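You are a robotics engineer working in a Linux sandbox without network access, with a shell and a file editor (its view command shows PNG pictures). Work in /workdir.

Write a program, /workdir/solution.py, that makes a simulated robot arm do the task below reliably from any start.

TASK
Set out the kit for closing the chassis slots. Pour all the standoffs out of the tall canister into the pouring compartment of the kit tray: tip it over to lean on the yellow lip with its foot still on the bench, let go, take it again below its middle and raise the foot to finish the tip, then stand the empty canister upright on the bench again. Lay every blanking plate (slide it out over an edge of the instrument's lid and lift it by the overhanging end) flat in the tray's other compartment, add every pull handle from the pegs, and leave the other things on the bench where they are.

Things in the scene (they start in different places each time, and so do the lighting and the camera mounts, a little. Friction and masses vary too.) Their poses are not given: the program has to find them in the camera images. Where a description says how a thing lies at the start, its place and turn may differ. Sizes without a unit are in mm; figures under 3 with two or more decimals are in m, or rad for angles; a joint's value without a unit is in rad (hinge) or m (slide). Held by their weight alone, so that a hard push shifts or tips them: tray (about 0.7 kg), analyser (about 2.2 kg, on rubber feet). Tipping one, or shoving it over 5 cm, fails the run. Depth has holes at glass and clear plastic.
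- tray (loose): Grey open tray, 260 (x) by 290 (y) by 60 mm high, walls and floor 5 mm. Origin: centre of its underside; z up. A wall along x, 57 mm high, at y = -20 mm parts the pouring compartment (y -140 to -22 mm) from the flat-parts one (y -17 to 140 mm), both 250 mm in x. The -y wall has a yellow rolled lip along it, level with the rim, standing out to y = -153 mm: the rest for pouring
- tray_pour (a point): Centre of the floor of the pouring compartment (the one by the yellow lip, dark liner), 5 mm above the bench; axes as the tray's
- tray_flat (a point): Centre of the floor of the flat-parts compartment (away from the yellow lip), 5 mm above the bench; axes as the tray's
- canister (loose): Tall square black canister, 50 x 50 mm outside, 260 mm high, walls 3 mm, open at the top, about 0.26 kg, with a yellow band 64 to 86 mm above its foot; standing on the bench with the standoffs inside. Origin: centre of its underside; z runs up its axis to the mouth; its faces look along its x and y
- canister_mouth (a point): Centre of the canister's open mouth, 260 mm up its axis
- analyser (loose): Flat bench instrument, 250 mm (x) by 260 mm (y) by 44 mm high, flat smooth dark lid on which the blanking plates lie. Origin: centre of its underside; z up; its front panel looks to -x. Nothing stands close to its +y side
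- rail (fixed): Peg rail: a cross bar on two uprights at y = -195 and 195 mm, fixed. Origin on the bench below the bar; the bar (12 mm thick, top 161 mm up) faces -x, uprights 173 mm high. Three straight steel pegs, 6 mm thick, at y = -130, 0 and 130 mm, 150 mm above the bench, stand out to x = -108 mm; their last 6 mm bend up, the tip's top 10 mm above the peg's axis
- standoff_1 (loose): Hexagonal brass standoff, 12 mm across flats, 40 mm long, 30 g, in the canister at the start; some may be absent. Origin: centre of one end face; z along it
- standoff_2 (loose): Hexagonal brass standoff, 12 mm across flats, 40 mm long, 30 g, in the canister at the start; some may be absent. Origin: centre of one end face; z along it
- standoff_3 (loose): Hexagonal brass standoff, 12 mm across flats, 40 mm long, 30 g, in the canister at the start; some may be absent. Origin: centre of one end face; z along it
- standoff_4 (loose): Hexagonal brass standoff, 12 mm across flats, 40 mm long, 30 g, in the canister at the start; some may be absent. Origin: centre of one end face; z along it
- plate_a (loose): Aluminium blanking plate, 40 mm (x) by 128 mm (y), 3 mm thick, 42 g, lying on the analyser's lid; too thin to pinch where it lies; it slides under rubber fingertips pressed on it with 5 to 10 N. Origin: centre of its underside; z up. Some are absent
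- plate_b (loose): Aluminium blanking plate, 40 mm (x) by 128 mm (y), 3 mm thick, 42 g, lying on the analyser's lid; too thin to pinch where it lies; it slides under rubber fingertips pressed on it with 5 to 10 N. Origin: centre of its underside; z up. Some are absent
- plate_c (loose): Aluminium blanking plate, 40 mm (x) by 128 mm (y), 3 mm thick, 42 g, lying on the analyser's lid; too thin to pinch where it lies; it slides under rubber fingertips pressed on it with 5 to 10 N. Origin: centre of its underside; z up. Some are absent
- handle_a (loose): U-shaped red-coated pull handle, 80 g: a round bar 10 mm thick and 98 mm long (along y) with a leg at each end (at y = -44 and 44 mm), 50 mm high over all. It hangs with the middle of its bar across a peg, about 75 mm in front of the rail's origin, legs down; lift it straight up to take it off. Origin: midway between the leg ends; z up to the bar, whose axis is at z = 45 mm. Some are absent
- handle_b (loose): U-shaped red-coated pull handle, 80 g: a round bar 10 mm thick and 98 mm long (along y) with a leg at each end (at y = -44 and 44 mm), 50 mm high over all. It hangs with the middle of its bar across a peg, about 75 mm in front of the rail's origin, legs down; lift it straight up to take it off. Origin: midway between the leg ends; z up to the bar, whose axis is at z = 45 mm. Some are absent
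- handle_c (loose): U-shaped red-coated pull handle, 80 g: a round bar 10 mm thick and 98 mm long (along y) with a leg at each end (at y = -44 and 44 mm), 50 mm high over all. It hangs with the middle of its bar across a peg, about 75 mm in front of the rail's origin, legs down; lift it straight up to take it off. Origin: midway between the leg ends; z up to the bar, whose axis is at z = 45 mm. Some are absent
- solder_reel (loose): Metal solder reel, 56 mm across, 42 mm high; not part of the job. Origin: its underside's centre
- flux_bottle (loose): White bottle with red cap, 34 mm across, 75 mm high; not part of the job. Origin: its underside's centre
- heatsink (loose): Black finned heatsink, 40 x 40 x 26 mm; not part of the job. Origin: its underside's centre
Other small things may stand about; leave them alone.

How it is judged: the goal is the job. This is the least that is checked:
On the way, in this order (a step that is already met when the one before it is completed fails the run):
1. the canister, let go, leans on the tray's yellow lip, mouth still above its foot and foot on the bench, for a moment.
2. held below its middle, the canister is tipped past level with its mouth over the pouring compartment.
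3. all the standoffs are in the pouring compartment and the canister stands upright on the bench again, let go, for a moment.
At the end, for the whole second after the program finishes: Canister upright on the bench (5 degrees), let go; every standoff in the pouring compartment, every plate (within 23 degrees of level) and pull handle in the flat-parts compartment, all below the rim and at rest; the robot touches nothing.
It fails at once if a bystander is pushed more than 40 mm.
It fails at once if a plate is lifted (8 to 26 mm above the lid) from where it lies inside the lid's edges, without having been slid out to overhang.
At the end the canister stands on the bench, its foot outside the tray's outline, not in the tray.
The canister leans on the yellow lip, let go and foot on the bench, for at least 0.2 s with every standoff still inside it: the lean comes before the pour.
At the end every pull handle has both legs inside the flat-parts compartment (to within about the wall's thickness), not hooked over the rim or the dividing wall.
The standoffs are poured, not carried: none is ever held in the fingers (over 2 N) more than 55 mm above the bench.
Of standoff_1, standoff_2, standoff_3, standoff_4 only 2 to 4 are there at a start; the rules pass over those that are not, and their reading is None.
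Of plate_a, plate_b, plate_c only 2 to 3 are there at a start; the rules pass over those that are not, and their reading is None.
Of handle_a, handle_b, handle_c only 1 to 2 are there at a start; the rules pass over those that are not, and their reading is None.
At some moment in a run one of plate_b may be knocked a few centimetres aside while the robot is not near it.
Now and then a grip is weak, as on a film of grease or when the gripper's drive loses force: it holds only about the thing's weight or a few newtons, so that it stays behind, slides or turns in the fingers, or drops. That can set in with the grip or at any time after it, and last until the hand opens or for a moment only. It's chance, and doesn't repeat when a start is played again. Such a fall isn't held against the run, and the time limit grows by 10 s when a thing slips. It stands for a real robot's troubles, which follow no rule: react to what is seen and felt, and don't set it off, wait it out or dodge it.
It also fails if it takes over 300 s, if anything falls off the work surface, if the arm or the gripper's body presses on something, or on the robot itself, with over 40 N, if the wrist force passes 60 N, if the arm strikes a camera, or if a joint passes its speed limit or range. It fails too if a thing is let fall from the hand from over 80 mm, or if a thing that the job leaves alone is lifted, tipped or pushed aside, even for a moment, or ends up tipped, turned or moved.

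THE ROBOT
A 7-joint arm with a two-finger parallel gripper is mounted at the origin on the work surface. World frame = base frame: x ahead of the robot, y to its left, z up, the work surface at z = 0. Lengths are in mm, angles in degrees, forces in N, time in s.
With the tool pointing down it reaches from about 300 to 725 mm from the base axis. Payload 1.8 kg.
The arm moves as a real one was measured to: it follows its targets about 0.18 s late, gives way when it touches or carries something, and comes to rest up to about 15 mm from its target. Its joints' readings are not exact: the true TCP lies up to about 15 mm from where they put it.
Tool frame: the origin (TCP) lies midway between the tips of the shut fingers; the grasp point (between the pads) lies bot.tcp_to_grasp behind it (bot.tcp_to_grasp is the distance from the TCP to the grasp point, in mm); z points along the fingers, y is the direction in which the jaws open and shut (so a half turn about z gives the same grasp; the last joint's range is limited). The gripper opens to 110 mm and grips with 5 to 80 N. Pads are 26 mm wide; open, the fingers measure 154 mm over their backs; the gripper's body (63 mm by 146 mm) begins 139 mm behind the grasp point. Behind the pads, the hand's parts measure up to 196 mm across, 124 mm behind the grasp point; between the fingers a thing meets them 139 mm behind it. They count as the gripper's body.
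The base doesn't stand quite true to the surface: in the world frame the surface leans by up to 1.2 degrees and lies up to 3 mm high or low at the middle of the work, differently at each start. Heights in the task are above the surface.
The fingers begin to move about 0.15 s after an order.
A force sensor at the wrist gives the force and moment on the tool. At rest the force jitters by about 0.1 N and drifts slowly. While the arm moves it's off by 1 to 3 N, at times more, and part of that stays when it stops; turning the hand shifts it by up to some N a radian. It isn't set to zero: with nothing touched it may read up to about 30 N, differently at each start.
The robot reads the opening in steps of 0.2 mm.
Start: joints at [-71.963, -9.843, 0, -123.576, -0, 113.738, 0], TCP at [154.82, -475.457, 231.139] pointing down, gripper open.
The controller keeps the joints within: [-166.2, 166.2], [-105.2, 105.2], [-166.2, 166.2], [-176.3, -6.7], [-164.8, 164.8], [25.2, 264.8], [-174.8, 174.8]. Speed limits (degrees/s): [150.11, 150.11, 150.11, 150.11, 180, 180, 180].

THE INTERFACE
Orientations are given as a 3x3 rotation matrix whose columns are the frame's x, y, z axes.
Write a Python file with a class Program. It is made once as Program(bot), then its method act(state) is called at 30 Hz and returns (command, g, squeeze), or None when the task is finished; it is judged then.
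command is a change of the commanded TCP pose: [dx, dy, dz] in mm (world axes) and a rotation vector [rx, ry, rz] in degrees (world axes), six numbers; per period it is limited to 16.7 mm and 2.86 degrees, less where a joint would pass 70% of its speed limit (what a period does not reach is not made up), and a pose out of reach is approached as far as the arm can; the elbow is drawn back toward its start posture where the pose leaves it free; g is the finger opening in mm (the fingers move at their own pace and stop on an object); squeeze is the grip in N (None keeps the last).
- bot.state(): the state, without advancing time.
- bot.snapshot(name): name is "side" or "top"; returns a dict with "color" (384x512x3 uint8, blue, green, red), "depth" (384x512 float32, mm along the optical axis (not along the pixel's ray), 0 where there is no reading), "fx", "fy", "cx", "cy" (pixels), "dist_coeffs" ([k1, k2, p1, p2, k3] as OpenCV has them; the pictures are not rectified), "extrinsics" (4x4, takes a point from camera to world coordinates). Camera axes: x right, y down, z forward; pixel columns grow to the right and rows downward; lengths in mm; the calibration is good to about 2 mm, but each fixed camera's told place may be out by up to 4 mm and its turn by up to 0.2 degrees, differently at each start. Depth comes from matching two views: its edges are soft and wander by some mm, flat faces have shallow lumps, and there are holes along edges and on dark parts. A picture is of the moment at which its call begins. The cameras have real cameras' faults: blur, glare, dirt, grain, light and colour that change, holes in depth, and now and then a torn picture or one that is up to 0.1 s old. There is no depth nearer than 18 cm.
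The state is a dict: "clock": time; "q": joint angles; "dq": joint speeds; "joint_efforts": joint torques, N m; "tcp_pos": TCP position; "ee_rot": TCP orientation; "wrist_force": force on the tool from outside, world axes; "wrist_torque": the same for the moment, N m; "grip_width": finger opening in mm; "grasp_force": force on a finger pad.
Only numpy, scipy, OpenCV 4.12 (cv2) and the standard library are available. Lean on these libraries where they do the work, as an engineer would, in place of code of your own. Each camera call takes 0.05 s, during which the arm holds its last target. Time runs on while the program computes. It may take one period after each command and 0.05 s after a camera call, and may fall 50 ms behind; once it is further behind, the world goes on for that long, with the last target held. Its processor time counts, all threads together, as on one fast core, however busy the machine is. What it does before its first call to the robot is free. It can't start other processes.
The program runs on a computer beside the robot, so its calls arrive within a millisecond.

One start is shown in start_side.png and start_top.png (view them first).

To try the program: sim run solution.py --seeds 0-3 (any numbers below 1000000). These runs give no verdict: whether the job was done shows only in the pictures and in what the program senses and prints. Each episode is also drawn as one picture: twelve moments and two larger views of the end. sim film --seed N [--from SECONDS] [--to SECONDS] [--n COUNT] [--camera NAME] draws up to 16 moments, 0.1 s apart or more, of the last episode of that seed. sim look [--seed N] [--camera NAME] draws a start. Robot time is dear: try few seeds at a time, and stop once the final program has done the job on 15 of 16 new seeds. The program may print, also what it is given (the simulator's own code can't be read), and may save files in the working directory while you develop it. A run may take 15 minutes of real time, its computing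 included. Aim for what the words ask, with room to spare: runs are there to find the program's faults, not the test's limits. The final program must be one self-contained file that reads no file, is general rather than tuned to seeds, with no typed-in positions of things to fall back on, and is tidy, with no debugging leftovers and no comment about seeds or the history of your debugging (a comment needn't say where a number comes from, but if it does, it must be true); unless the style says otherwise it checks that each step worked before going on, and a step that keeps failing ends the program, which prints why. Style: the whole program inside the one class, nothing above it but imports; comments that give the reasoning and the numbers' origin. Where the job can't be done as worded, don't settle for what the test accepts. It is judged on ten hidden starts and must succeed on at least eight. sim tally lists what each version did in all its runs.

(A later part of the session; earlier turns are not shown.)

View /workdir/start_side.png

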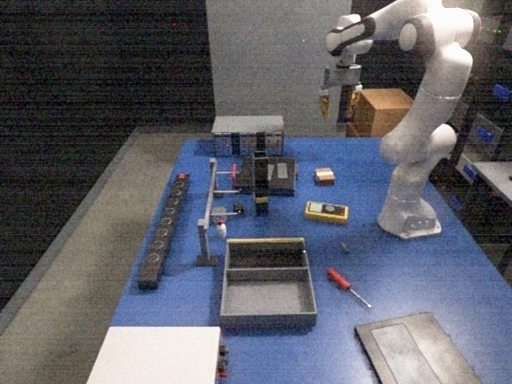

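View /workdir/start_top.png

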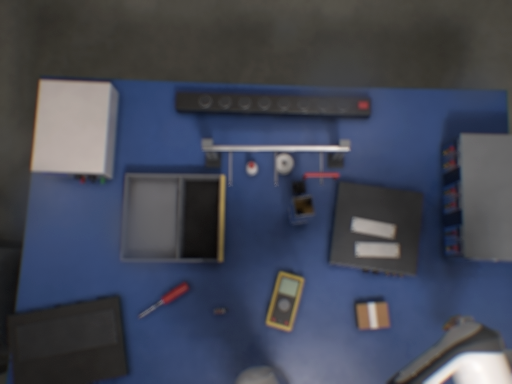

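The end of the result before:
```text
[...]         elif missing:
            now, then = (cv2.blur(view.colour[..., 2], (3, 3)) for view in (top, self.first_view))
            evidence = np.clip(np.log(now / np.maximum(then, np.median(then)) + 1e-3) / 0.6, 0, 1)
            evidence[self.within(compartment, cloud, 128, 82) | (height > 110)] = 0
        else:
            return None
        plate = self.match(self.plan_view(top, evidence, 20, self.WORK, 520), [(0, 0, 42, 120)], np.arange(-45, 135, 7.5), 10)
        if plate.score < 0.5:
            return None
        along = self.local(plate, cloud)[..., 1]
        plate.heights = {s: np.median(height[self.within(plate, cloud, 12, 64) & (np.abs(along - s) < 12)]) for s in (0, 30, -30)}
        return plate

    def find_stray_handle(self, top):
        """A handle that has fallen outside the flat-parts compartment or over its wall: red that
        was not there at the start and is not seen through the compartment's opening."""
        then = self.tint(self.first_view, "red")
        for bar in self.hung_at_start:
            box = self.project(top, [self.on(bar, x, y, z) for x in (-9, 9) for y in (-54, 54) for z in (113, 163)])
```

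```bash
cd /workdir; sed -n 420,800p solution.py
```

```bash
cd /workdir; sed -n 800,1200p solution.py
```

```bash
cd /workdir; sim film --seed 202 --from 0 --to 170 --n 16 --camera top
```

```text
            box = self.project(top, [self.on(bar, x, y, z) for x in (-9, 9) for y in (-54, 54) for z in (113, 163)])
            cv2.fillConvexPoly(then, cv2.convexHull(box.round().astype(np.int32)), 0)
        cloud = self.cloud(top)
        # Brass and the orange fingers have red fringes, so red beside yellow does not count.
        ignored = (then > 0.25) | (self.tint(top, "yellow") > 0.6) | (cloud[..., 2] > 130)
        red = np.where(cv2.dilate(ignored.astype(np.uint8), np.ones((5, 5))), 0, self.tint(top, "red"))
        plan = self.plan_view(top, red, 58, self.WORK, 520)
        compartment = SimpleNamespace(pos=self.on(self.tray, 0, self.FLAT_Y, 0), rot=self.tray.rot)
        cells = self.cells(plan)
        outside = (plan[0] > 0.4) & ~self.within(compartment, cells, 131, 85)
        _, labels, stats, _ = cv2.connectedComponentsWithStats(outside.astype(np.uint8))
        if len(stats) < 2 or stats[1:, cv2.CC_STAT_AREA].max() * self.CELL ** 2 < 250:
            return None
        middle = cells[labels == 1 + np.argmax(stats[1:, cv2.CC_STAT_AREA])].mean(0)
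        near = (red > 0.4) & (np.linalg.norm(cloud[..., :2] - middle[:2], axis=2) < 80)
        height = max(np.median(cloud[near, 2]), 8) if near.any() else 8
        handle = self.match(self.plan_view(top, red, height, middle, 150),
                            [(0, 0, 10, 98), (20, -44, 50, 10), (20, 44, 50, 10)], np.arange(-180, 180, 10), 8)
        handle.heights = dict.fromkeys((0, 20, -20), height - 8)
        corners = np.array([self.on(handle, x, y, 0) for x in (0, 42) for y in (-44, 44)])
        return handle if handle.score > 0.25 and not self.within(compartment, corners, 128, 81).all() else None

    # ------------------------------------------------------------------ moving the arm

    @staticmethod
    def turn(yaw):
        c, s = np.cos(np.radians(yaw)), np.sin(np.radians(yaw))
        return np.array([[c, -s, 0], [s, c, 0], [0, 0, 1]])

    @staticmethod
    def rotvec(matrix):
        return Rotation.from_matrix(matrix).as_rotvec(degrees=True)

    @staticmethod
    def matrix(rotvec):
        return Rotation.from_rotvec(rotvec, degrees=True).as_matrix()

    def tool(self, yaw, tilt=0.0):
        """The hand with its jaws along the direction yaw, leaning by tilt about that direction
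        (positive leans it to the right of it). Of the two equal grasps, the one is taken that
        keeps the last joint, which is near 90 - yaw ahead of the robot, inside its range."""
        down = np.array([[0.0, -1, 0], [-1, 0, 0], [0, 0, -1]])
        rot = self.turn(yaw) @ self.matrix([tilt, 0, 0]) @ down
        return rot if (yaw + 50) % 360 < 180 else rot @ self.turn(180)

    def forward(self, q):
        """TCP pose in the world frame for true joint angles."""
        pose = np.eye(4)
        for (a, d, alpha), angle in zip(self.LINKS, np.radians(q)):
            ca, sa = np.cos(np.radians(alpha)), np.sin(np.radians(alpha))
            c, s = np.cos(angle), np.sin(angle)
            pose = pose @ [[c, -s, 0, a], [s * ca, c * ca, -sa, -sa * d],
                           [s * sa, c * sa, ca, ca * d], [0, 0, 0, 1]]
        return pose[:3, 3] + self.TOOL_LENGTH * pose[:3, 2], pose[:3, :3]

    def sense(self, state):
        self.state = state
        self.lifts.append(state["wrist_force"][2])
        pos, rot = self.forward(state["q"] + self.joint_offsets)
        self.hand_pos, self.hand_rot = self.level @ pos - self.UP * (self.bench_z + self.height_error), self.level @ rot

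    def aim_at_hand(self):
        """Make the target the place where the hand is."""
        self.pos, self.rot = self.hand_pos, self.hand_rot
        self.recent = deque([(self.pos, self.rot)] * 6, maxlen=6)  # 6 periods: the arm's 0.18 s lag

    def force(self):
        return self.state["wrist_force"] - self.tare

    def drive(self, pos, rot, limit=22):
        """One period's command toward a target in the bench frame.

        Joint friction leaves the hand 5 to 8 mm short, so the position error is fed back, and
        integrated while the target moves slowly. Orientation is trimmed only beyond 2.5 degrees:
        integrating the usual 1.5 of stiction makes the hand hunt. When pressing, height is left to
        the arm's own spring (measured: 0.7 N/mm)."""
        if np.linalg.norm(self.force()) > limit:
            raise RuntimeError("the hand met something")
        if self.held_width and self.state["grip_width"] < 0.35 * self.held_width:
            raise RuntimeError("it slipped out of the fingers")
        if np.linalg.norm(self.recent[0][0] - self.hand_pos) > 70:
            raise RuntimeError("the arm cannot follow")
        self.pos, self.rot = np.array(pos, float), rot
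        self.recent.append((self.pos, rot))
        due_pos, due_rot = self.recent[0]
        error = (due_pos - self.hand_pos) * [1, 1, not self.pressing]
        swing = np.linalg.norm(self.rotvec(rot @ due_rot.T))
        if np.linalg.norm(self.pos - due_pos) + 3 * swing < 17:
            self.trim = np.clip(self.trim + np.clip(error, -6, 6) * 2.5 / self.RATE, -20, 20)
            twist = self.rotvec(due_rot @ self.hand_rot.T)
            self.turn_trim += (twist - np.clip(twist, -2.5, 2.5)) * 1.5 / self.RATE
        # The controller works in the frame of the joints' readings.
        send_pos = self.pos + self.state["tcp_pos"] - self.hand_pos + self.trim + 0.5 * np.clip(error, -15, 15)
        send_rot = self.matrix(self.turn_trim) @ self.state["ee_rot"] @ self.hand_rot.T @ rot
        command = np.append(send_pos - self.sent_pos, self.rotvec(send_rot @ self.sent_rot.T))
        # Kept inside one period's limits, because what the controller cuts off is lost.
        command /= max(1, np.linalg.norm(command[:3]) / 16, np.linalg.norm(command[3:]) / 2.7)
        self.sent_pos, self.sent_rot = self.sent_pos + command[:3], self.matrix(command[3:]) @ self.sent_rot
        return command, self.opening, self.squeeze

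    def ease(self, seconds):
        """Fractions from 0 to 1, one per period, starting and ending at rest."""
        u = np.linspace(0, 1, max(int(seconds * self.RATE), 6) + 1)[1:]
        return u * u * (3 - 2 * u)

    def move(self, pos, rot=None, speed=440, limit=22):
        """A straight move. At the fingertips and at the wrist it peaks at 440 mm/s, 72 degrees/s and
        1.4 m/s^2 at the most, which leaves the feedback room under the controller's limits."""
        start, start_rot = self.pos, self.rot
        turn = np.zeros(3) if rot is None else self.rotvec(rot @ start_rot.T)
        length = np.linalg.norm(pos - start)
        wrist = np.linalg.norm(pos - start - self.TOOL_LENGTH * (self.matrix(turn) @ start_rot - start_rot)[:, 2])
        seconds = max(1.5 * length / speed, 1.5 * wrist / 440, 1.5 * np.linalg.norm(turn) / 72,
                      np.sqrt(6 * max(length, wrist) / 1400))
        for u in self.ease(seconds):
            yield self.drive(start + u * (pos - start), self.matrix(u * turn) @ start_rot, limit)

    def wait(self, seconds):
        for _ in range(int(seconds * self.RATE)):
            yield self.drive(self.pos, self.rot)

    def settle(self, tolerance=2.0):
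        """Wait out the lag, then up to a second more for the hand to come within tolerance."""
        yield from self.wait(0.25)
        for _ in range(self.RATE):
            if np.linalg.norm(self.pos - self.hand_pos) < tolerance:
                return
            yield self.drive(self.pos, self.rot)

    def rise(self, height, speed=440):
        if self.pos[2] < height - 1:
            yield from self.move(np.append(self.pos[:2], height), speed=speed)

    def plumb(self, rot):
        """The nearest orientation with the fingers straight down."""
        return Rotation.align_vectors([-self.UP], [rot[:, 2]])[0].as_matrix() @ rot

    def above(self, pos, height):
        """The point at that height over pos, drawn in to 660 mm from the base, beyond which the
        elbow is nearly straight at the travelling height."""
        return np.append(pos[:2] * min(1, 660 / np.linalg.norm(pos[:2])), height)

    def travel(self, pos, rot, height=TRAVEL_HEIGHT):
        """Take the empty hand up, across and down. It is kept plumb up there, because leaning
        outward at that height would put the wrist out of reach."""
        if self.pos[2] < height - 45:
            yield from self.move(self.above(self.pos, height), self.plumb(self.rot))
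        yield from self.rise(height)
        if pos[2] < height:
            yield from self.move(self.above(pos, height), self.plumb(rot) if pos[2] < height - 45 else rot)
        yield from self.move(pos, rot)

    def touch_down(self, depth, expected=True):
        """Go down at 20 mm/s until the upward force grows by 2.5 N (slow moves disturb the sensor
        by about 1 N). Returns the force that was felt before the touch."""
        yield from self.settle(3.0)
        free = self.force()[2]
        for _ in range(int(depth / 20 * self.RATE)):
            yield self.drive(self.pos - self.UP * 20 / self.RATE, self.rot)
            if self.force()[2] - free > 2.5:
                self.pos = np.append(self.pos[:2], self.hand_pos[2])
                return free
        if expected:
            raise RuntimeError("nothing was felt where there should be a surface")
        return free

    def jaws(self, opening):
        """Move the fingers at 100 mm/s; at their own pace, four times that, they would knock things."""
        self.held_width = None
        start = self.state["grip_width"]
        for self.opening in np.linspace(start, opening, int(abs(opening - start) / 100 * self.RATE) + 2):
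            yield self.drive(self.pos, self.rot)

    def grip(self, width, squeeze):
        """Close on a thing of known width; from here on, drive() watches for its loss. The pads
        are soft (a plate's edges sank 11 mm into them at 35 N), so half the width still counts.
        A grip whose pads do not feel the force that was ordered is opened and taken again."""
        self.squeeze = squeeze
        for _ in range(3):
            yield from self.jaws(width - 4)
            self.opening = 0.0
            yield from self.wait(0.5)
            if not 0.45 * width < self.state["grip_width"] < width + 5:
                raise RuntimeError(f"the fingers closed to {self.state['grip_width']:.0f} mm, not {width}")
            if self.state["grasp_force"] > 0.75 * squeeze:
                self.held_width = width
                return
            self.say(f"the grip feels weak ({self.state['grasp_force']:.0f} of {squeeze} N); taking it again")
            yield from self.release(width + 16)
        raise RuntimeError("the grip stays weak")

    def release(self, opening):
        yield from self.jaws(opening)
        yield from self.wait(0.4)

    def withdraw(self, distance):
        yield from self.move(self.pos - distance * self.rot[:, 2], speed=200)

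    def back_off(self):
        """After a failed step: stop pushing, open a little if anything is between the fingers,
        and leave along the fingers' own direction."""
        self.pressing, self.held_width = False, None
        if np.linalg.norm(self.recent[0][0] - self.hand_pos) > 70:
            # The controller has dropped what was out of reach: let the arm stop and count from there.
            for _ in range(self.RATE):
                yield np.zeros(6), self.opening, self.squeeze
            self.sent_pos, self.sent_rot = self.state["tcp_pos"], self.state["ee_rot"]
        self.trim = np.zeros(3)
        self.aim_at_hand()
        push = self.force()
        if np.linalg.norm(push) > 8:
            yield from self.move(self.pos + 8 * push / np.linalg.norm(push), limit=np.inf)
            yield from self.move(self.pos, limit=np.inf)
        yield from self.release(min(self.state["grip_width"] + 16, 110))
        yield from self.withdraw(70)

    # ------------------------------------------------------------------ keeping clear

    def hand_gap(self, pos, rot, opening, points):
        """Least distance from the hand to the points: fingers 26 wide, their mounts 43 thick,
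        and from 158 behind the TCP the body, 63 by 146."""
        x, y, z = ((points - pos) @ rot).T
        half_y = opening / 2 + np.interp(-z, [0, 45, 110], [4, 26, 43])
        fingers = np.max([abs(x) - 16, abs(y) - half_y, z], axis=0)
        body = np.max([abs(x) - 32, abs(y) - 73, z + 158], axis=0)
        return min(fingers.min(), body.min())

    def route(self, start, goal, obstacles, margin):
        """The turning point of a short two-leg level route that stays margin away from the
        obstacles where it can, and the least clearance along it."""
        tree = cKDTree(obstacles[:, :2])
        grid = np.mgrid[-200:201:20, -200:201:20].reshape(2, -1).T
        vias = (start[:2] + goal[:2]) / 2 + grid
        vias = vias[np.linalg.norm(vias, axis=1) > 300]
        u = np.linspace(0, 1, 25)[:, None, None]
        cost, least = 0.02 * np.linalg.norm(vias - (start[:2] + goal[:2]) / 2, axis=1), np.inf
        for end in (start[:2], goal[:2]):
            clearance = tree.query(end + u * (vias - end))[0]
            cost += np.linalg.norm(vias - end, axis=1) * (1 + np.mean(np.maximum(margin - clearance, 0) ** 2, axis=0))
            least = np.minimum(least, clearance.min(0))
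        best = np.argmin(cost)
        return vias[best], least[best]

    def rail_points(self):
        """Points along the bar, the pegs and the handles that hang on them."""
        points = [self.on(self.rail, 0, y, 161) for y in range(-210, 211, 15)]
        points += [self.on(self.rail, x, y, z) for y in (-130, 0, 130) for x in range(-110, 0, 10) for z in (147, 160)]
        points += [self.on(bar, -5, y, z) for bar in self.hanging for y in range(-49, 50, 14) for z in (113, 138, 163)]
        return np.array(points)

    def map_clutter(self, top, canister):
        """Points of all that stands on the bench, but for the tray and the canister."""
        cloud = self.cloud(top)
        height = cv2.medianBlur(np.nan_to_num(cloud[..., 2]).astype(np.float32), 5)
        # The depth is smeared for some pixels round the canister, the rail and the handles.
        smeared = np.zeros(height.shape, np.uint8)
        box = [self.on(canister, x, y, z) for x in (-25, 25) for y in (-25, 25) for z in (0, 260)]
        cv2.fillConvexPoly(smeared, cv2.convexHull(self.project(top, box).round().astype(np.int32)), 1)
        smeared = cv2.dilate(smeared, np.ones((5, 5)))
        self.bare_height = np.where(cv2.dilate(smeared, np.ones((7, 7))), 0, height)
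        for u, v in self.project(top, self.rail_points()).round().astype(int):
            cv2.circle(smeared, (u, v), 1, 1, -1)
        # 12 mm is above the bench's lumps; what is lower shows by being less blue than the bench.
        blue, _, red = cv2.split(cv2.GaussianBlur(top.colour, (0, 0), 1.3))
        blueness = np.clip(255 * (blue - red) / (blue + red + 20), 0, 255).astype(np.uint8)
        bench = cv2.medianBlur(blueness, 61)
        unlike = ((blueness < 0.5 * bench) & (bench > 50)).astype(np.uint8)
        unlike = cv2.morphologyEx(unlike, cv2.MORPH_OPEN, np.ones((3, 3))) > 0
        cloud[unlike, 2] = np.maximum(cloud[unlike, 2], 15)
        found = cloud[((height > 12) | unlike) & (cloud[..., 2] > 8) & (cv2.dilate(smeared, np.ones((7, 7))) == 0)]
        found = found[(np.abs(found - self.WORK) < [330, 400, 100]).all(1) & ~self.within(self.tray, found, 142, 166)]
        # Soft depth makes small things look lower than they are, and they reach down to the bench.
        found = np.unique(np.round(found / 5), axis=0) * 5
        self.clutter = np.vstack([found * [1, 1, 1.3], found * [1, 1, 0.6]])

    def obstacles(self):
        """Points of the clutter, the rail and the tops of the tray's walls."""
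        walls = [(x, y) for x in range(-130, 131, 10) for y in (self.LIP_Y, -137, -20, 143)]
        walls += [(x, y) for x in (-128, 128) for y in range(-150, 146, 10)]
        return np.vstack([self.clutter, self.rail_points(), [self.on(self.tray, x, y, 60) for x, y in walls]])

    def canister_points(self, radius):
        return np.array([self.canister.pos + self.turn(a) @ [radius, 0, z] for a in range(0, 360, 20) for z in range(0, 261, 26)])

    # ------------------------------------------------------------------ the first look

    def see_fingers(self, view):
        """Pixel of the fingers' middle, from sliding their outline over the orange in the
        picture; None if they are hidden."""
        width, scale, search = self.state["grip_width"], 4, 12
        shapes = []
        for shade, profile, half in ((255, [(z, t) for z, thick in self.FINGER for t in (0, thick)], 13),
                                     (0, [(z, t) for z in (122, 143) for t in (10, 43)], 16)):  # the white mounts
            for side in (-1, 1):
                corners = np.array([(x, side * (width / 2 + t), -z) for z, t in profile for x in (-half, half)])
                shapes.append((shade, self.project(view, self.hand_pos + corners @ self.hand_rot.T)))
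        pixels = np.vstack([shape for shade, shape in shapes if shade])
        low, high = pixels.min(0).astype(int) - 5, pixels.max(0).astype(int) + 6
        if (low < search).any() or (high + search > view.depth.shape[::-1]).any():
            return None
        outline = np.zeros((high - low)[::-1] * scale, np.uint8)
        for shade, shape in shapes:
            polygon = np.round(((shape - low + 0.5) * scale - 0.5) * 8).astype(np.int32)
            cv2.fillConvexPoly(outline, cv2.convexHull(polygon), shade, cv2.LINE_AA, 3)
        orange = self.tint(view, "orange")[low[1] - search:high[1] + search, low[0] - search:high[0] + search]
        scores = cv2.matchTemplate(cv2.resize(orange, None, fx=scale, fy=scale, interpolation=cv2.INTER_CUBIC),
                                   cv2.GaussianBlur(outline.astype(np.float32), (0, 0), scale), cv2.TM_CCOEFF_NORMED)
        _, score, _, place = cv2.minMaxLoc(scores)
        if score < 0.75:
            return None
        return self.project(view, self.hand_pos - 55 * self.hand_rot[:, 2])[0] + np.array(place) / scale - search

    def calibrate(self):
        """Show the fingers to both cameras and fit the cameras' places and the joint offsets.
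        The hand is tilted so that the arm does not hide them from above, once each way so that
        an error in the outline's length cancels."""
        sightings = []
        self.opening = 50.0
        for y, tilt, names in ((-240, 45, ("top", "side")), (0, 0, ("side",)), (100, -48, ("top",))):
            yield from self.move(self.WORK + [-40, y, 340], self.tool(0, tilt))
            yield from self.wait(0.7)
            for name in names:
                view = self.capture(name)
                self.sense(self.bot.state())
                pixel = self.see_fingers(view)
                if pixel is not None:
                    sightings.append((view, self.state["q"], pixel))
                yield self.drive(self.pos, self.rot)

        def residuals(x):
            """In standard deviations: 3 mm for a camera, 0.25 degrees for a joint, 0.6 pixel."""
            self.camera_shift = {"top": 3 * x[:3], "side": 3 * x[3:6]}
            self.joint_offsets = self.JOINT_OFFSETS + 0.25 * x[6:]
            misses = [x]
            for view, q, pixel in sightings:
                pos, rot = self.forward(q + self.joint_offsets)
                misses.append((self.project(view, pos - 55 * rot[:, 2])[0] - pixel) / 0.6)
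            return np.concatenate(misses)

        residuals(least_squares(residuals, np.zeros(13), loss="soft_l1", f_scale=2).x)
        self.say(f"hand-eye fit from {len(sightings)} views; top camera moved {self.camera_shift['top'].round(1)}")

    def survey(self):
        """Find everything in pictures taken while the arm is still out of the way."""
        top, side = self.capture("top"), self.capture("side")
        yield from self.calibrate()
        self.level_bench(top)
        self.sense(self.state)
        self.aim_at_hand()
        self.first_view = top
        self.tray = self.find_tray(top, self.WORK, 420)
        self.lid = self.find_lid(top)
        self.rail = self.find_rail(top)
        self.hanging = self.find_hanging_handles(top)
        self.hung_at_start = list(self.hanging)
        self.plate_count = len(self.find_plates(top))
        self.canister = self.find_upright_canister(top, side)
        if self.canister is None:
            raise RuntimeError("no standing canister is to be seen")
        self.map_clutter(top, self.canister)
        self.choose_lane()
        self.choose_parking()
        self.say(f"found {self.plate_count} plates and {len(self.hanging)} handles")
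        # The depth has put the bench up to 9 mm out for the hand, so the tray's floor (5) is felt.
        self.opening = 0.0
        yield from self.travel(self.on(self.tray, 0, self.FLAT_Y, 28), self.tool(0))
        yield from self.touch_down(45)
        self.height_error = self.hand_pos[2] - 5
        self.sense(self.state)
        self.aim_at_hand()

    def look(self, everything=True):
        """A top view. With the hand beside the tray the arm hides nothing from either camera;
        from anywhere over the tray it leaves the lid and the pegs in sight."""
        pos = np.array([200, self.tray.pos[1] + 100, self.TRAVEL_HEIGHT])
        if not everything and self.local(self.tray, self.pos)[1] > 20:
            yield from self.move(self.above(self.pos, self.TRAVEL_HEIGHT), self.plumb(self.rot))
        elif np.linalg.norm(self.pos - pos) > 1:
            yield from self.travel(pos, self.tool(25))
            yield from self.wait(0.2)
        return self.capture("top")
```

```text
        return self.capture("top")

    # ------------------------------------------------------------------ the canister
    # Its pose is the middle of the foot edge that it tips about, the yaw of that edge, and the
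    # slope of its axis, which rises toward the edge's left (90 is upright).

    def canister_axes(self, yaw, slope):
        """Columns: along the foot edge, along the axis, and out of the upper face."""
        return self.turn(yaw) @ self.matrix([slope, 0, 0])

    def hand_on(self, edge, yaw, slope, station, rake):
        """The hand's pose when it holds the canister station mm from the foot, the fingers
        at rake degrees to the axis."""
        rot = self.tool(yaw, slope + rake - 90)
        return edge + self.canister_axes(yaw, slope) @ [0, station, 25] + self.bot.tcp_to_grasp * rot[:, 2], rot

    def lean_pose(self, x, distance):
        """Foot edge and slope when leaning on the lip (60 high) with the foot at a distance."""
        return self.on(self.tray, x, self.LIP_Y - distance, 0), np.degrees(np.arctan2(60, distance))

    def pour_edge(self, x, slope, overhang):
        """Foot edge when the lower face lies on the lip, 18 mm across as seen, and the mouth
        is overhang beyond the lip's middle. 3 mm of air keeps it from dragging the tray."""
        lift = 9 * (abs(np.sin(np.radians(slope))) + np.cos(np.radians(slope))) + 3
        return self.on(self.tray, x, self.LIP_Y + 9, 51) + self.canister_axes(self.tray.yaw, slope) @ [0, overhang - 260, lift]

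    def choose_lane(self):
        """Choose where along the lip to pour, how far out the foot stands and where to take the
        second grip, so that canister and hand keep clear of bystanders and pegs. A foot 150 mm
        out or more keeps the centre of mass (130 up the axis at most) well behind the lip."""
        points = np.vstack([self.clutter, self.rail_points()])
        points = points[self.within(self.tray, points, 260, 450)]
        x_of, y_of, _ = self.local(self.tray, points).T
        options = []
        for x, distance, station in product(range(-80, 81, 10), (150, 165), (55, 75, 95)):
            edge, slope = self.lean_pose(x, distance)
            gaps = [np.max([abs(x_of - x) - 25, self.LIP_Y - distance - 50 - y_of, y_of + 50], axis=0).min()]
            for pose in ((edge, slope), (self.pour_edge(x, 0, 70), 0), (self.pour_edge(x, -30, 55), -30)):
                gaps.append(self.hand_gap(*self.hand_on(pose[0], self.tray.yaw, pose[1], station, 90), 68, points))
            # Beyond 30 mm more room gains nothing; then the middle of the lip and the band win.
            merit = min(*gaps, 30) - 0.04 * abs(x) - 0.1 * abs(station - 75) + 0.1 * distance
            options.append((merit, min(gaps), x, distance, station))
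        _, gap, self.lane_x, self.lane_distance, self.low_station = max(options)
        self.say(f"pouring at {self.lane_x} mm along the lip with {gap:.0f} mm of room")

    def choose_parking(self):
        """A free spot for the empty canister, near the robot and away from the analyser, so that
        it is out of the way of the plates and the handles."""
        spots = np.mgrid[310:520:10, -150:300:10].reshape(2, -1).T.astype(float)
        spots = spots[self.local(self.tray, np.pad(spots, ((0, 0), (0, 1))))[:, 1] < self.LIP_Y]
        room = cKDTree(self.obstacles()[:, :2]).query(spots)[0]
        from_work = np.minimum(np.linalg.norm(spots - self.on(self.lid, -60, 150, 0)[:2], axis=1),
                               np.linalg.norm(spots - self.on(self.tray, -60, self.FLAT_Y, 0)[:2], axis=1))
        merit = 5 * np.minimum(room, 70) + np.minimum(from_work, 230) - spots[:, 0]
        self.parking = np.append(spots[np.argmax(merit)], 0)

    def reach_canister(self, edge, yaw, slope, station, rake, opening):
        pos, rot = self.hand_on(edge, yaw, slope, station, rake)
        self.opening = opening
        yield from self.travel(pos - 80 * rot[:, 2], rot)
        yield from self.settle(4.0)
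        yield from self.move(pos, speed=130, limit=12)
        yield from self.settle()

    def carry_upright(self, foot, yaw, goal, goal_yaw, rake):
        """With the fingers open round its top, take the standing canister, carry it and set it
        down. It is kept just off the bench where the way is free, so that a slip only stands it
        down again. The fingers would then drag it over, so its weight (2.5 N empty) is watched."""
        obstacles = self.obstacles()
        via, clearance = self.route(foot, goal, obstacles, 60)
        at_start = np.linalg.norm(obstacles[:, :2] - foot[:2], axis=1).min()
        lift = 14 if clearance > min(38, at_start - 4) else 85

        def pose(xy, z, turn):
            return self.hand_on(np.append(xy[:2], z) + self.turn(turn) @ [0, 25, 0], turn, 90, 225, rake)

        empty_handed = np.mean(self.lifts)
        yield from self.grip(50, 20)
        self.squeeze = 50.0
        yield from self.move(*pose(foot, lift, yaw), speed=80)
        yield from self.wait(0.5)
        trail = deque([(self.pos, self.rot)], maxlen=16)
        # It is turned only on the second leg: at the start a bystander may be almost touching it.
        for xy, turn in ((via, yaw), (goal, goal_yaw)):
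            for command in self.move(*pose(xy, lift, turn), speed=110):
                trail.append((self.pos, self.rot))
                if empty_handed - np.mean(self.lifts) < 0.8:
                    yield command
                    yield from self.move(trail[0][0] - lift * self.UP, trail[0][1], speed=80)
                    yield from self.settle()
                    raise RuntimeError("its weight has left the hand")
                yield command
        # Friction leaves the hand up to 2 degrees askew, which puts the foot 8 mm to one side.
        yield from self.wait(0.3)
        jaw = self.rot[:, 1]
        yield from self.move(pose(goal, 10, goal_yaw)[0] - 225 * self.hand_rot[2, 1] * jaw, speed=110)
        yield from self.touch_down(30)

    def swing(self, edge, yaw, start, end, rake):
        """Turn the canister about its foot edge. The light grip lets it give between the pads,
        so its weight keeps the foot on the bench whatever the small errors of the arc."""
        self.squeeze = 14.0
        free, give = self.force()[2], 0.0
        for u in self.ease(abs(end - start) / 21):
            give += 0.1 * max(self.force()[2] - free - 6, 0)  # the hand rises if it presses with over 6 N
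            yield self.drive(*self.hand_on(edge + give * self.UP, yaw, start + u * (end - start), 225, rake))
        yield from self.wait(0.3)

    def lean_canister(self, canister):
        """Carry the standing canister to the lane, tip it on to the lip and let go. A rake of
        30 splits the 70 degrees of the tip about evenly to both sides of a vertical hand."""
        edge, slope = self.lean_pose(self.lane_x, self.lane_distance)
        yield from self.reach_canister(self.on(canister, 0, 25, 0), canister.yaw, 90, 225, 30, 90)
        yield from self.carry_upright(canister.pos, canister.yaw, edge - self.tray.rot @ [0, 25, 0], self.tray.yaw, 30)
        edge[2] = self.pos[2] - self.hand_on(edge, self.tray.yaw, 90, 225, 30)[0][2] - 2
        yield from self.swing(edge, self.tray.yaw, 90, slope + 0.5, 30)
        yield from self.release(80)
        yield from self.withdraw(70)

    def pour(self, canister):
        """Take the canister below its middle, raise the foot over the lip, and lay it back.
        It stays on or just over the lip throughout, so that a weak grip cannot drop it far."""
        if self.pours == 3:
            raise RuntimeError("three pours have not put the standoffs in the tray")
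        station, x = self.low_station, self.lane_x
        yield from self.reach_canister(canister.edge, canister.yaw, canister.slope, station, 90, 68)
        yield from self.grip(50, 60)

        def tip(slope, overhang, seconds):
            start_slope, start_overhang = stage
            for u in self.ease(seconds):
                stage[:] = start_slope + u * (slope - start_slope), start_overhang + u * (overhang - start_overhang)
                yield self.drive(*self.hand_on(self.pour_edge(x, *stage), self.tray.yaw, stage[0], station, 90), 15)

        stage = [min(canister.slope - 6, 14), 72]
        yield from self.move(*self.hand_on(self.pour_edge(x, *stage), self.tray.yaw, stage[0], station, 90), speed=80)
        yield from tip(-12, 58, 1.4)
        # Slowly, with the mouth low, so that the standoffs slide out gently; 52 degrees beats a
        # friction of 1.2. Drawing the mouth back up then frees any that jam against the first ones.
        yield from tip(-52, 52, 4.0)
        yield from tip(-52, 24, 1.2)
        yield from self.wait(0.6)
        self.poured, self.pours = True, self.pours + 1
        yield from tip(-15, 45, 1.6)
        yield from tip(12, 66, 1.4)
        edge, slope = self.lean_pose(x, self.lane_distance + 8)
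        yield from self.move(*self.hand_on(edge + 2 * self.UP, self.tray.yaw, slope, station, 90), speed=60, limit=10)
        yield from self.settle()
        yield from self.release(68)
        yield from self.withdraw(80)

    def stand_canister(self, canister):
        """Take the leaning or lying canister near its mouth, swing it upright and, if it is
        empty, carry it to its parking place."""
        rake = 40 - canister.slope / 2
        yield from self.reach_canister(canister.edge, canister.yaw, canister.slope, 225, rake, 80)
        yield from self.grip(50, 20)
        yield from self.swing(canister.edge - 2 * self.UP, canister.yaw, canister.slope, 90, rake)
        if self.poured:
            # Letting go for a moment lets it settle square on its foot.
            yield from self.settle()
            yield from self.release(66)
            yield from self.wait(0.3)
            foot = canister.edge - self.turn(canister.yaw) @ [0, 25, 0]
            yield from self.carry_upright(foot, canister.yaw, self.parking, canister.yaw, rake)
        yield from self.release(90)
        yield from self.withdraw(75)

    def park_canister(self, canister):
        yield from self.reach_canister(self.on(canister, 0, 25, 0), canister.yaw, 90, 225, 20, 90)
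        yield from self.carry_upright(canister.pos, canister.yaw, self.parking, canister.yaw, 20)
        yield from self.release(90)
        yield from self.withdraw(75)

    def canister_step(self):
        canister, self.canister = self.canister, None
        if canister is None:
            top = yield from self.look()
            self.tray = self.find_tray(top, self.tray.pos, 40)
            canister = self.find_tilted_canister(top) or self.find_upright_canister(top, self.capture("side"))
            if canister is None:
                raise RuntimeError("it is not to be seen")
            if canister.slope == 90 and self.poured:
                self.poured = self.all_poured(top, canister)
        self.say(f"canister at {canister.slope:.0f} degrees, {'poured' if self.poured else 'not poured'}")
        if canister.slope == 90 and not self.poured:
            yield from self.lean_canister(canister)
        elif canister.slope == 90:
            if np.linalg.norm(canister.pos - self.parking) < 40:
                self.canister = canister
                return True
            yield from self.park_canister(canister)
        # With its mouth down in the tray after a slip, the pour is also the way to lay it back.
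        elif canister.slope < -5 or (canister.on_lip and not self.poured):
            yield from self.pour(canister)
        else:
            yield from self.stand_canister(canister)
        return False

    # ------------------------------------------------------------------ the plates

    def carry(self, goal, rot):
        """Carry what is held round the rail and the canister to a point over the tray. The fingers
        are 50 to 60 mm wide each way at the height of the canister's top."""
        via, _ = self.route(self.pos, goal, np.vstack([self.rail_points(), self.canister_points(50)]), 70)
        yield from self.move(np.append(via, max(self.pos[2], goal[2])), speed=350)
        yield from self.move(goal, rot, speed=350)

    def lengthwise(self, plate):
        """The plate with its axes chosen so that +y is the end toward the lid's +y edge."""
        yaw = self.lid.yaw + (plate.yaw - self.lid.yaw + 90) % 180 - 90
        return SimpleNamespace(pos=plate.pos, yaw=yaw, rot=self.turn(yaw))

    def inset(self, plate):
        """How far the plate's middle lies inside the lid's +y edge."""
        return 130 - self.local(self.lid, plate.pos)[1]

    def grasp_station(self, plate):
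        """How far from its middle to take the plate, so that the open fingers (26 wide, 34 from
        the centre line to their backs) pass 7 mm clear of the lid; None if it overhangs too little."""
        skew = np.radians(abs(plate.yaw - self.lid.yaw))
        station = max(48, 13 + (self.inset(plate) + 7 + 34 * np.sin(skew)) / max(np.cos(skew), 0.1))
        return station if station < 63 and self.inset(plate) < 32 else None

    def slide_out(self, plate, others):
        """Press on the plate and slide it until its middle is 23 mm inside the lid's +y edge: 41 mm
        overhang and it is safe from toppling. A skewed one must go a little further for both fingers
        to clear the lid. The place along the edge is chosen for room from pegs and bystanders."""
        edge_y = 130 - np.clip(40 - 0.85 * abs(plate.yaw - self.lid.yaw), 15, 23)
        start = self.local(self.lid, plate.pos)
        natural = start[0] - np.tan(np.radians(plate.yaw - self.lid.yaw)) * self.inset(plate) / 2
        points = np.vstack([self.obstacles(), self.canister_points(35)])
        points = points[~self.within(self.lid, points, 145, 145) | (points[:, 2] > 100)]
        rot = self.tool(plate.yaw)

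        def merit(x):
            goal = self.on(self.lid, x, edge_y, 0)
            gap = self.hand_gap(goal + plate.rot @ [0, 45, 35], rot, 58, points)
            path = plate.pos + np.linspace(0, 1, 8)[:, None] * (goal - plate.pos)
            brushes = sum(self.within(other, path, 40, 126).sum() for other in others)
            return min(gap, 20) - 0.05 * abs(x - natural) - 0.5 * brushes

        shift = self.on(self.lid, max(range(-90, 91, 5), key=merit), edge_y, plate.pos[2]) - plate.pos
        # The fingertips press behind the middle, so that all their 26 mm stay over the lid.
        press = self.on(plate, 0, -6, self.LID_TOP + 3)
        self.opening, self.squeeze = 0.0, 20.0
        yield from self.travel(press + 12 * self.UP, rot)
        free = yield from self.touch_down(30)
        self.pressing = True
        start, trim = self.pos, self.trim
        for u in np.concatenate([np.zeros(15), self.ease(np.linalg.norm(shift) / 65 + 0.3), np.ones(12)]):
            # 7 N is the middle of the 5 to 10 N that slide a plate.
            z = self.pos[2] + 0.15 * np.clip(self.force()[2] - free - 7, -6, 6)
            yield self.drive(np.append(start[:2] + u * shift[:2], z), self.rot)
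        moved = (self.hand_pos - start) * [1, 1, 0]
        # The trim has wound up against the friction; left so, it would flick the plate on as the hand lifts.
        self.trim = trim
        yield from self.wait(0.15)
        yield from self.move(np.append(self.pos[:2], self.LID_TOP + 28), speed=100)
        self.pressing = False
        return SimpleNamespace(pos=plate.pos + moved, yaw=plate.yaw, rot=plate.rot)

    def lay_plate(self, station):
        """Lay the plate, held station mm from its middle, lengthwise across the compartment. The
        three places are 52 mm apart, and the open fingers clear the walls at the outer ones."""
        x = (-2, -54, 50)[self.plates_laid % 3]
        y = self.FLAT_Y + min(station, (station + 48) / 2)  # held at its very end, the fingers need room too
        yield from self.rise(self.CARRY_HEIGHT, speed=220)
        yield from self.carry(self.on(self.tray, x, y, self.CARRY_HEIGHT), self.tool(self.tray.yaw))
        yield from self.settle(3.0)
        droop = self.find_droop(station)
        if droop:
            # Its low end is stood on the floor, 18 mm further from the wall for safety, and the hand
            # follows the arc about that end with the lightest grip, so that the plate swings back.
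            self.say(f"the plate has swung down by {droop:.0f} degrees")
            side = np.sign(droop)
            length = 64 + side * station

            def on_arc(angle, above):
                s, c = abs(np.sin(np.radians(angle))), np.cos(np.radians(angle))
                return self.on(self.tray, x, self.FLAT_Y + side * (length * c + 18 * s - 64), max(length * s - 6 + above, 16))

            yield from self.move(on_arc(droop, 75), speed=80)
            yield from self.wait(0.8)
            yield from self.move(on_arc(droop, 15), speed=100)
            self.squeeze = 5.0
            for u in self.ease(0.6 + abs(droop) / 30):
                yield self.drive(on_arc(droop * (1 - u), 15 * max(1 - 6 * u, 0)), self.rot)
        else:
            yield from self.move(self.on(self.tray, x, y, 75), speed=300, limit=10)
            yield from self.settle()
            yield from self.move(self.on(self.tray, x, y, 17), speed=110, limit=10)
        yield from self.touch_down(30)
        yield from self.move(self.pos + 1.5 * self.UP)
        yield from self.release(52)
        yield from self.rise(70, speed=200)

    def plate_step(self):
        plates = self.find_plates((yield from self.look(everything=False)))
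        if not plates:
            top = yield from self.look()
            plates = self.find_plates(top)
        self.plate_count = max(self.plate_count, self.plates_laid + len(plates))
        if not plates:
            missing = self.plates_laid < self.plate_count
            stray = self.find_stray_plate(top, missing)
            if stray is None:
                if missing:
                    self.say("a plate was dropped and is nowhere outside its compartment: taken to be in it")
                return True
            yield from self.lay_plate((yield from self.pick_up_stray(stray, 40)))
            self.plates_laid += missing
            return False
        # One that overhangs already goes first, else the nearest: that frees the side away from the pegs.
        plate, *others = sorted(map(self.lengthwise, plates),
                                key=lambda p: (self.grasp_station(p) is None, self.local(self.lid, p.pos)[0]))
        if self.grasp_station(plate) is None:
            plate = yield from self.slide_out(plate, others)
            yield from self.travel(self.on(self.lid, -20, -100, 130), self.tool(0), 130)
            yield from self.wait(0.25)
            seen = [p for p in self.find_plates(self.capture("top"))
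                    if all(np.linalg.norm(p.pos - other.pos) > 30 for other in others)]
            # The arm's glare can wash the plate out; then it is taken to be where it was slid to.
            if seen:
                plate = self.lengthwise(min(seen, key=self.inset))
        station = self.grasp_station(plate)
        if station is None:
            raise RuntimeError("the plate does not overhang enough")
        # The pads take the plate's edges with the fingertips 9 mm below it. The grip is light
        # because the thin edges sink into the pads.
        self.opening = 58.0
        yield from self.travel(self.on(plate, 0, station, self.LID_TOP + 22), self.tool(plate.yaw), self.pos[2])
        yield from self.settle(3.0)
        yield from self.move(self.on(plate, 0, station, self.LID_TOP - 9), speed=60, limit=8)
        yield from self.settle()
        yield from self.grip(40, 18)
        yield from self.lay_plate(station)
        self.plates_laid += 1
        self.say(f"plate {self.plates_laid} laid")
        return False

    def pick_up_stray(self, thing, width):
        """Pinch a fallen thing across its x axis. Of the stations along it whose heights are known,
        the one is taken that leaves the hand most room. The fingertips go 12 mm below that
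        height, or as far as the bench lets them."""
        self.say("picking up what was dropped")
        points, rot = np.vstack([self.obstacles(), self.canister_points(35)]), self.tool(thing.yaw)
        self.opening = width + 18.0
        station = max(thing.heights, key=lambda s: min(12, self.hand_gap(self.on(thing, 0, s, 8), rot, self.opening, points)))
        yield from self.travel(self.on(thing, 0, station, 100), rot)
        yield from self.settle()
        yield from self.move(self.on(thing, 0, station, max(thing.heights[station], 4) + 20), speed=60, limit=8)
        yield from self.touch_down(32, expected=False)
        yield from self.grip(width, 18)
        return station

    # ------------------------------------------------------------------ the handles

    def take_off_peg(self, bar):
        """The peg is under the bar's middle, so the pads (26 wide) take the bar 27 mm to one side."""
        station = 27
        self.opening = 44.0
        yield from self.travel(self.on(bar, 0, station, self.BAR_HEIGHT + 30), self.tool(bar.yaw))
        yield from self.settle(3.0)
        yield from self.move(self.on(bar, 0, station, self.BAR_HEIGHT - 14), speed=80, limit=10)
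        yield from self.settle()
        yield from self.grip(10, 18)
        # Straight up until the legs' ends, 31 below the fingertips, are over the pegs' tips (160).
        yield from self.rise(self.CARRY_HEIGHT + 5, speed=100)
        yield from self.move(self.on(bar, -85, station, self.pos[2]), speed=250)
        return station

    def handle_step(self):
        self.hanging = self.find_hanging_handles((yield from self.look(everything=False)))
        if not self.hanging:
            top = yield from self.look()
            self.hanging = self.find_hanging_handles(top)
        # The bar goes along the compartment, which also keeps the last joint far from its limit.
        rot = self.tool(self.tray.yaw + 90)
        if self.hanging:
            station = yield from self.take_off_peg(self.hanging.pop(0))
            # It is set down on its legs leaning by 25 degrees, so that it falls flat the way it leans.
            rot = self.matrix(25 * self.tray.rot[:, 0]) @ rot
        else:
            stray = self.find_stray_handle(top)
            if stray is None:
                return True
            station = yield from self.pick_up_stray(stray, 10)
            yield from self.rise(self.CARRY_HEIGHT, speed=150)
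            station *= -np.sign(self.rot[:, 0] @ stray.rot[:, 1])  # the hand may have taken it half a turn round
        place = self.on(self.tray, (-57, 57)[self.handles_laid % 2] - station, self.FLAT_Y + 10, 0)
        yield from self.carry(place + 160 * self.UP, rot)
        yield from self.move(place + 54 * self.UP, speed=150, limit=10)
        yield from self.touch_down(60)
        yield from self.release(34)
        self.handles_laid += 1
        yield from self.withdraw(60)
        self.say(f"handle {self.handles_laid} laid")
        return False
```

```text
picture: /workdir/pics/part_5_202.png
```

View /workdir/pics/part_5_202.png

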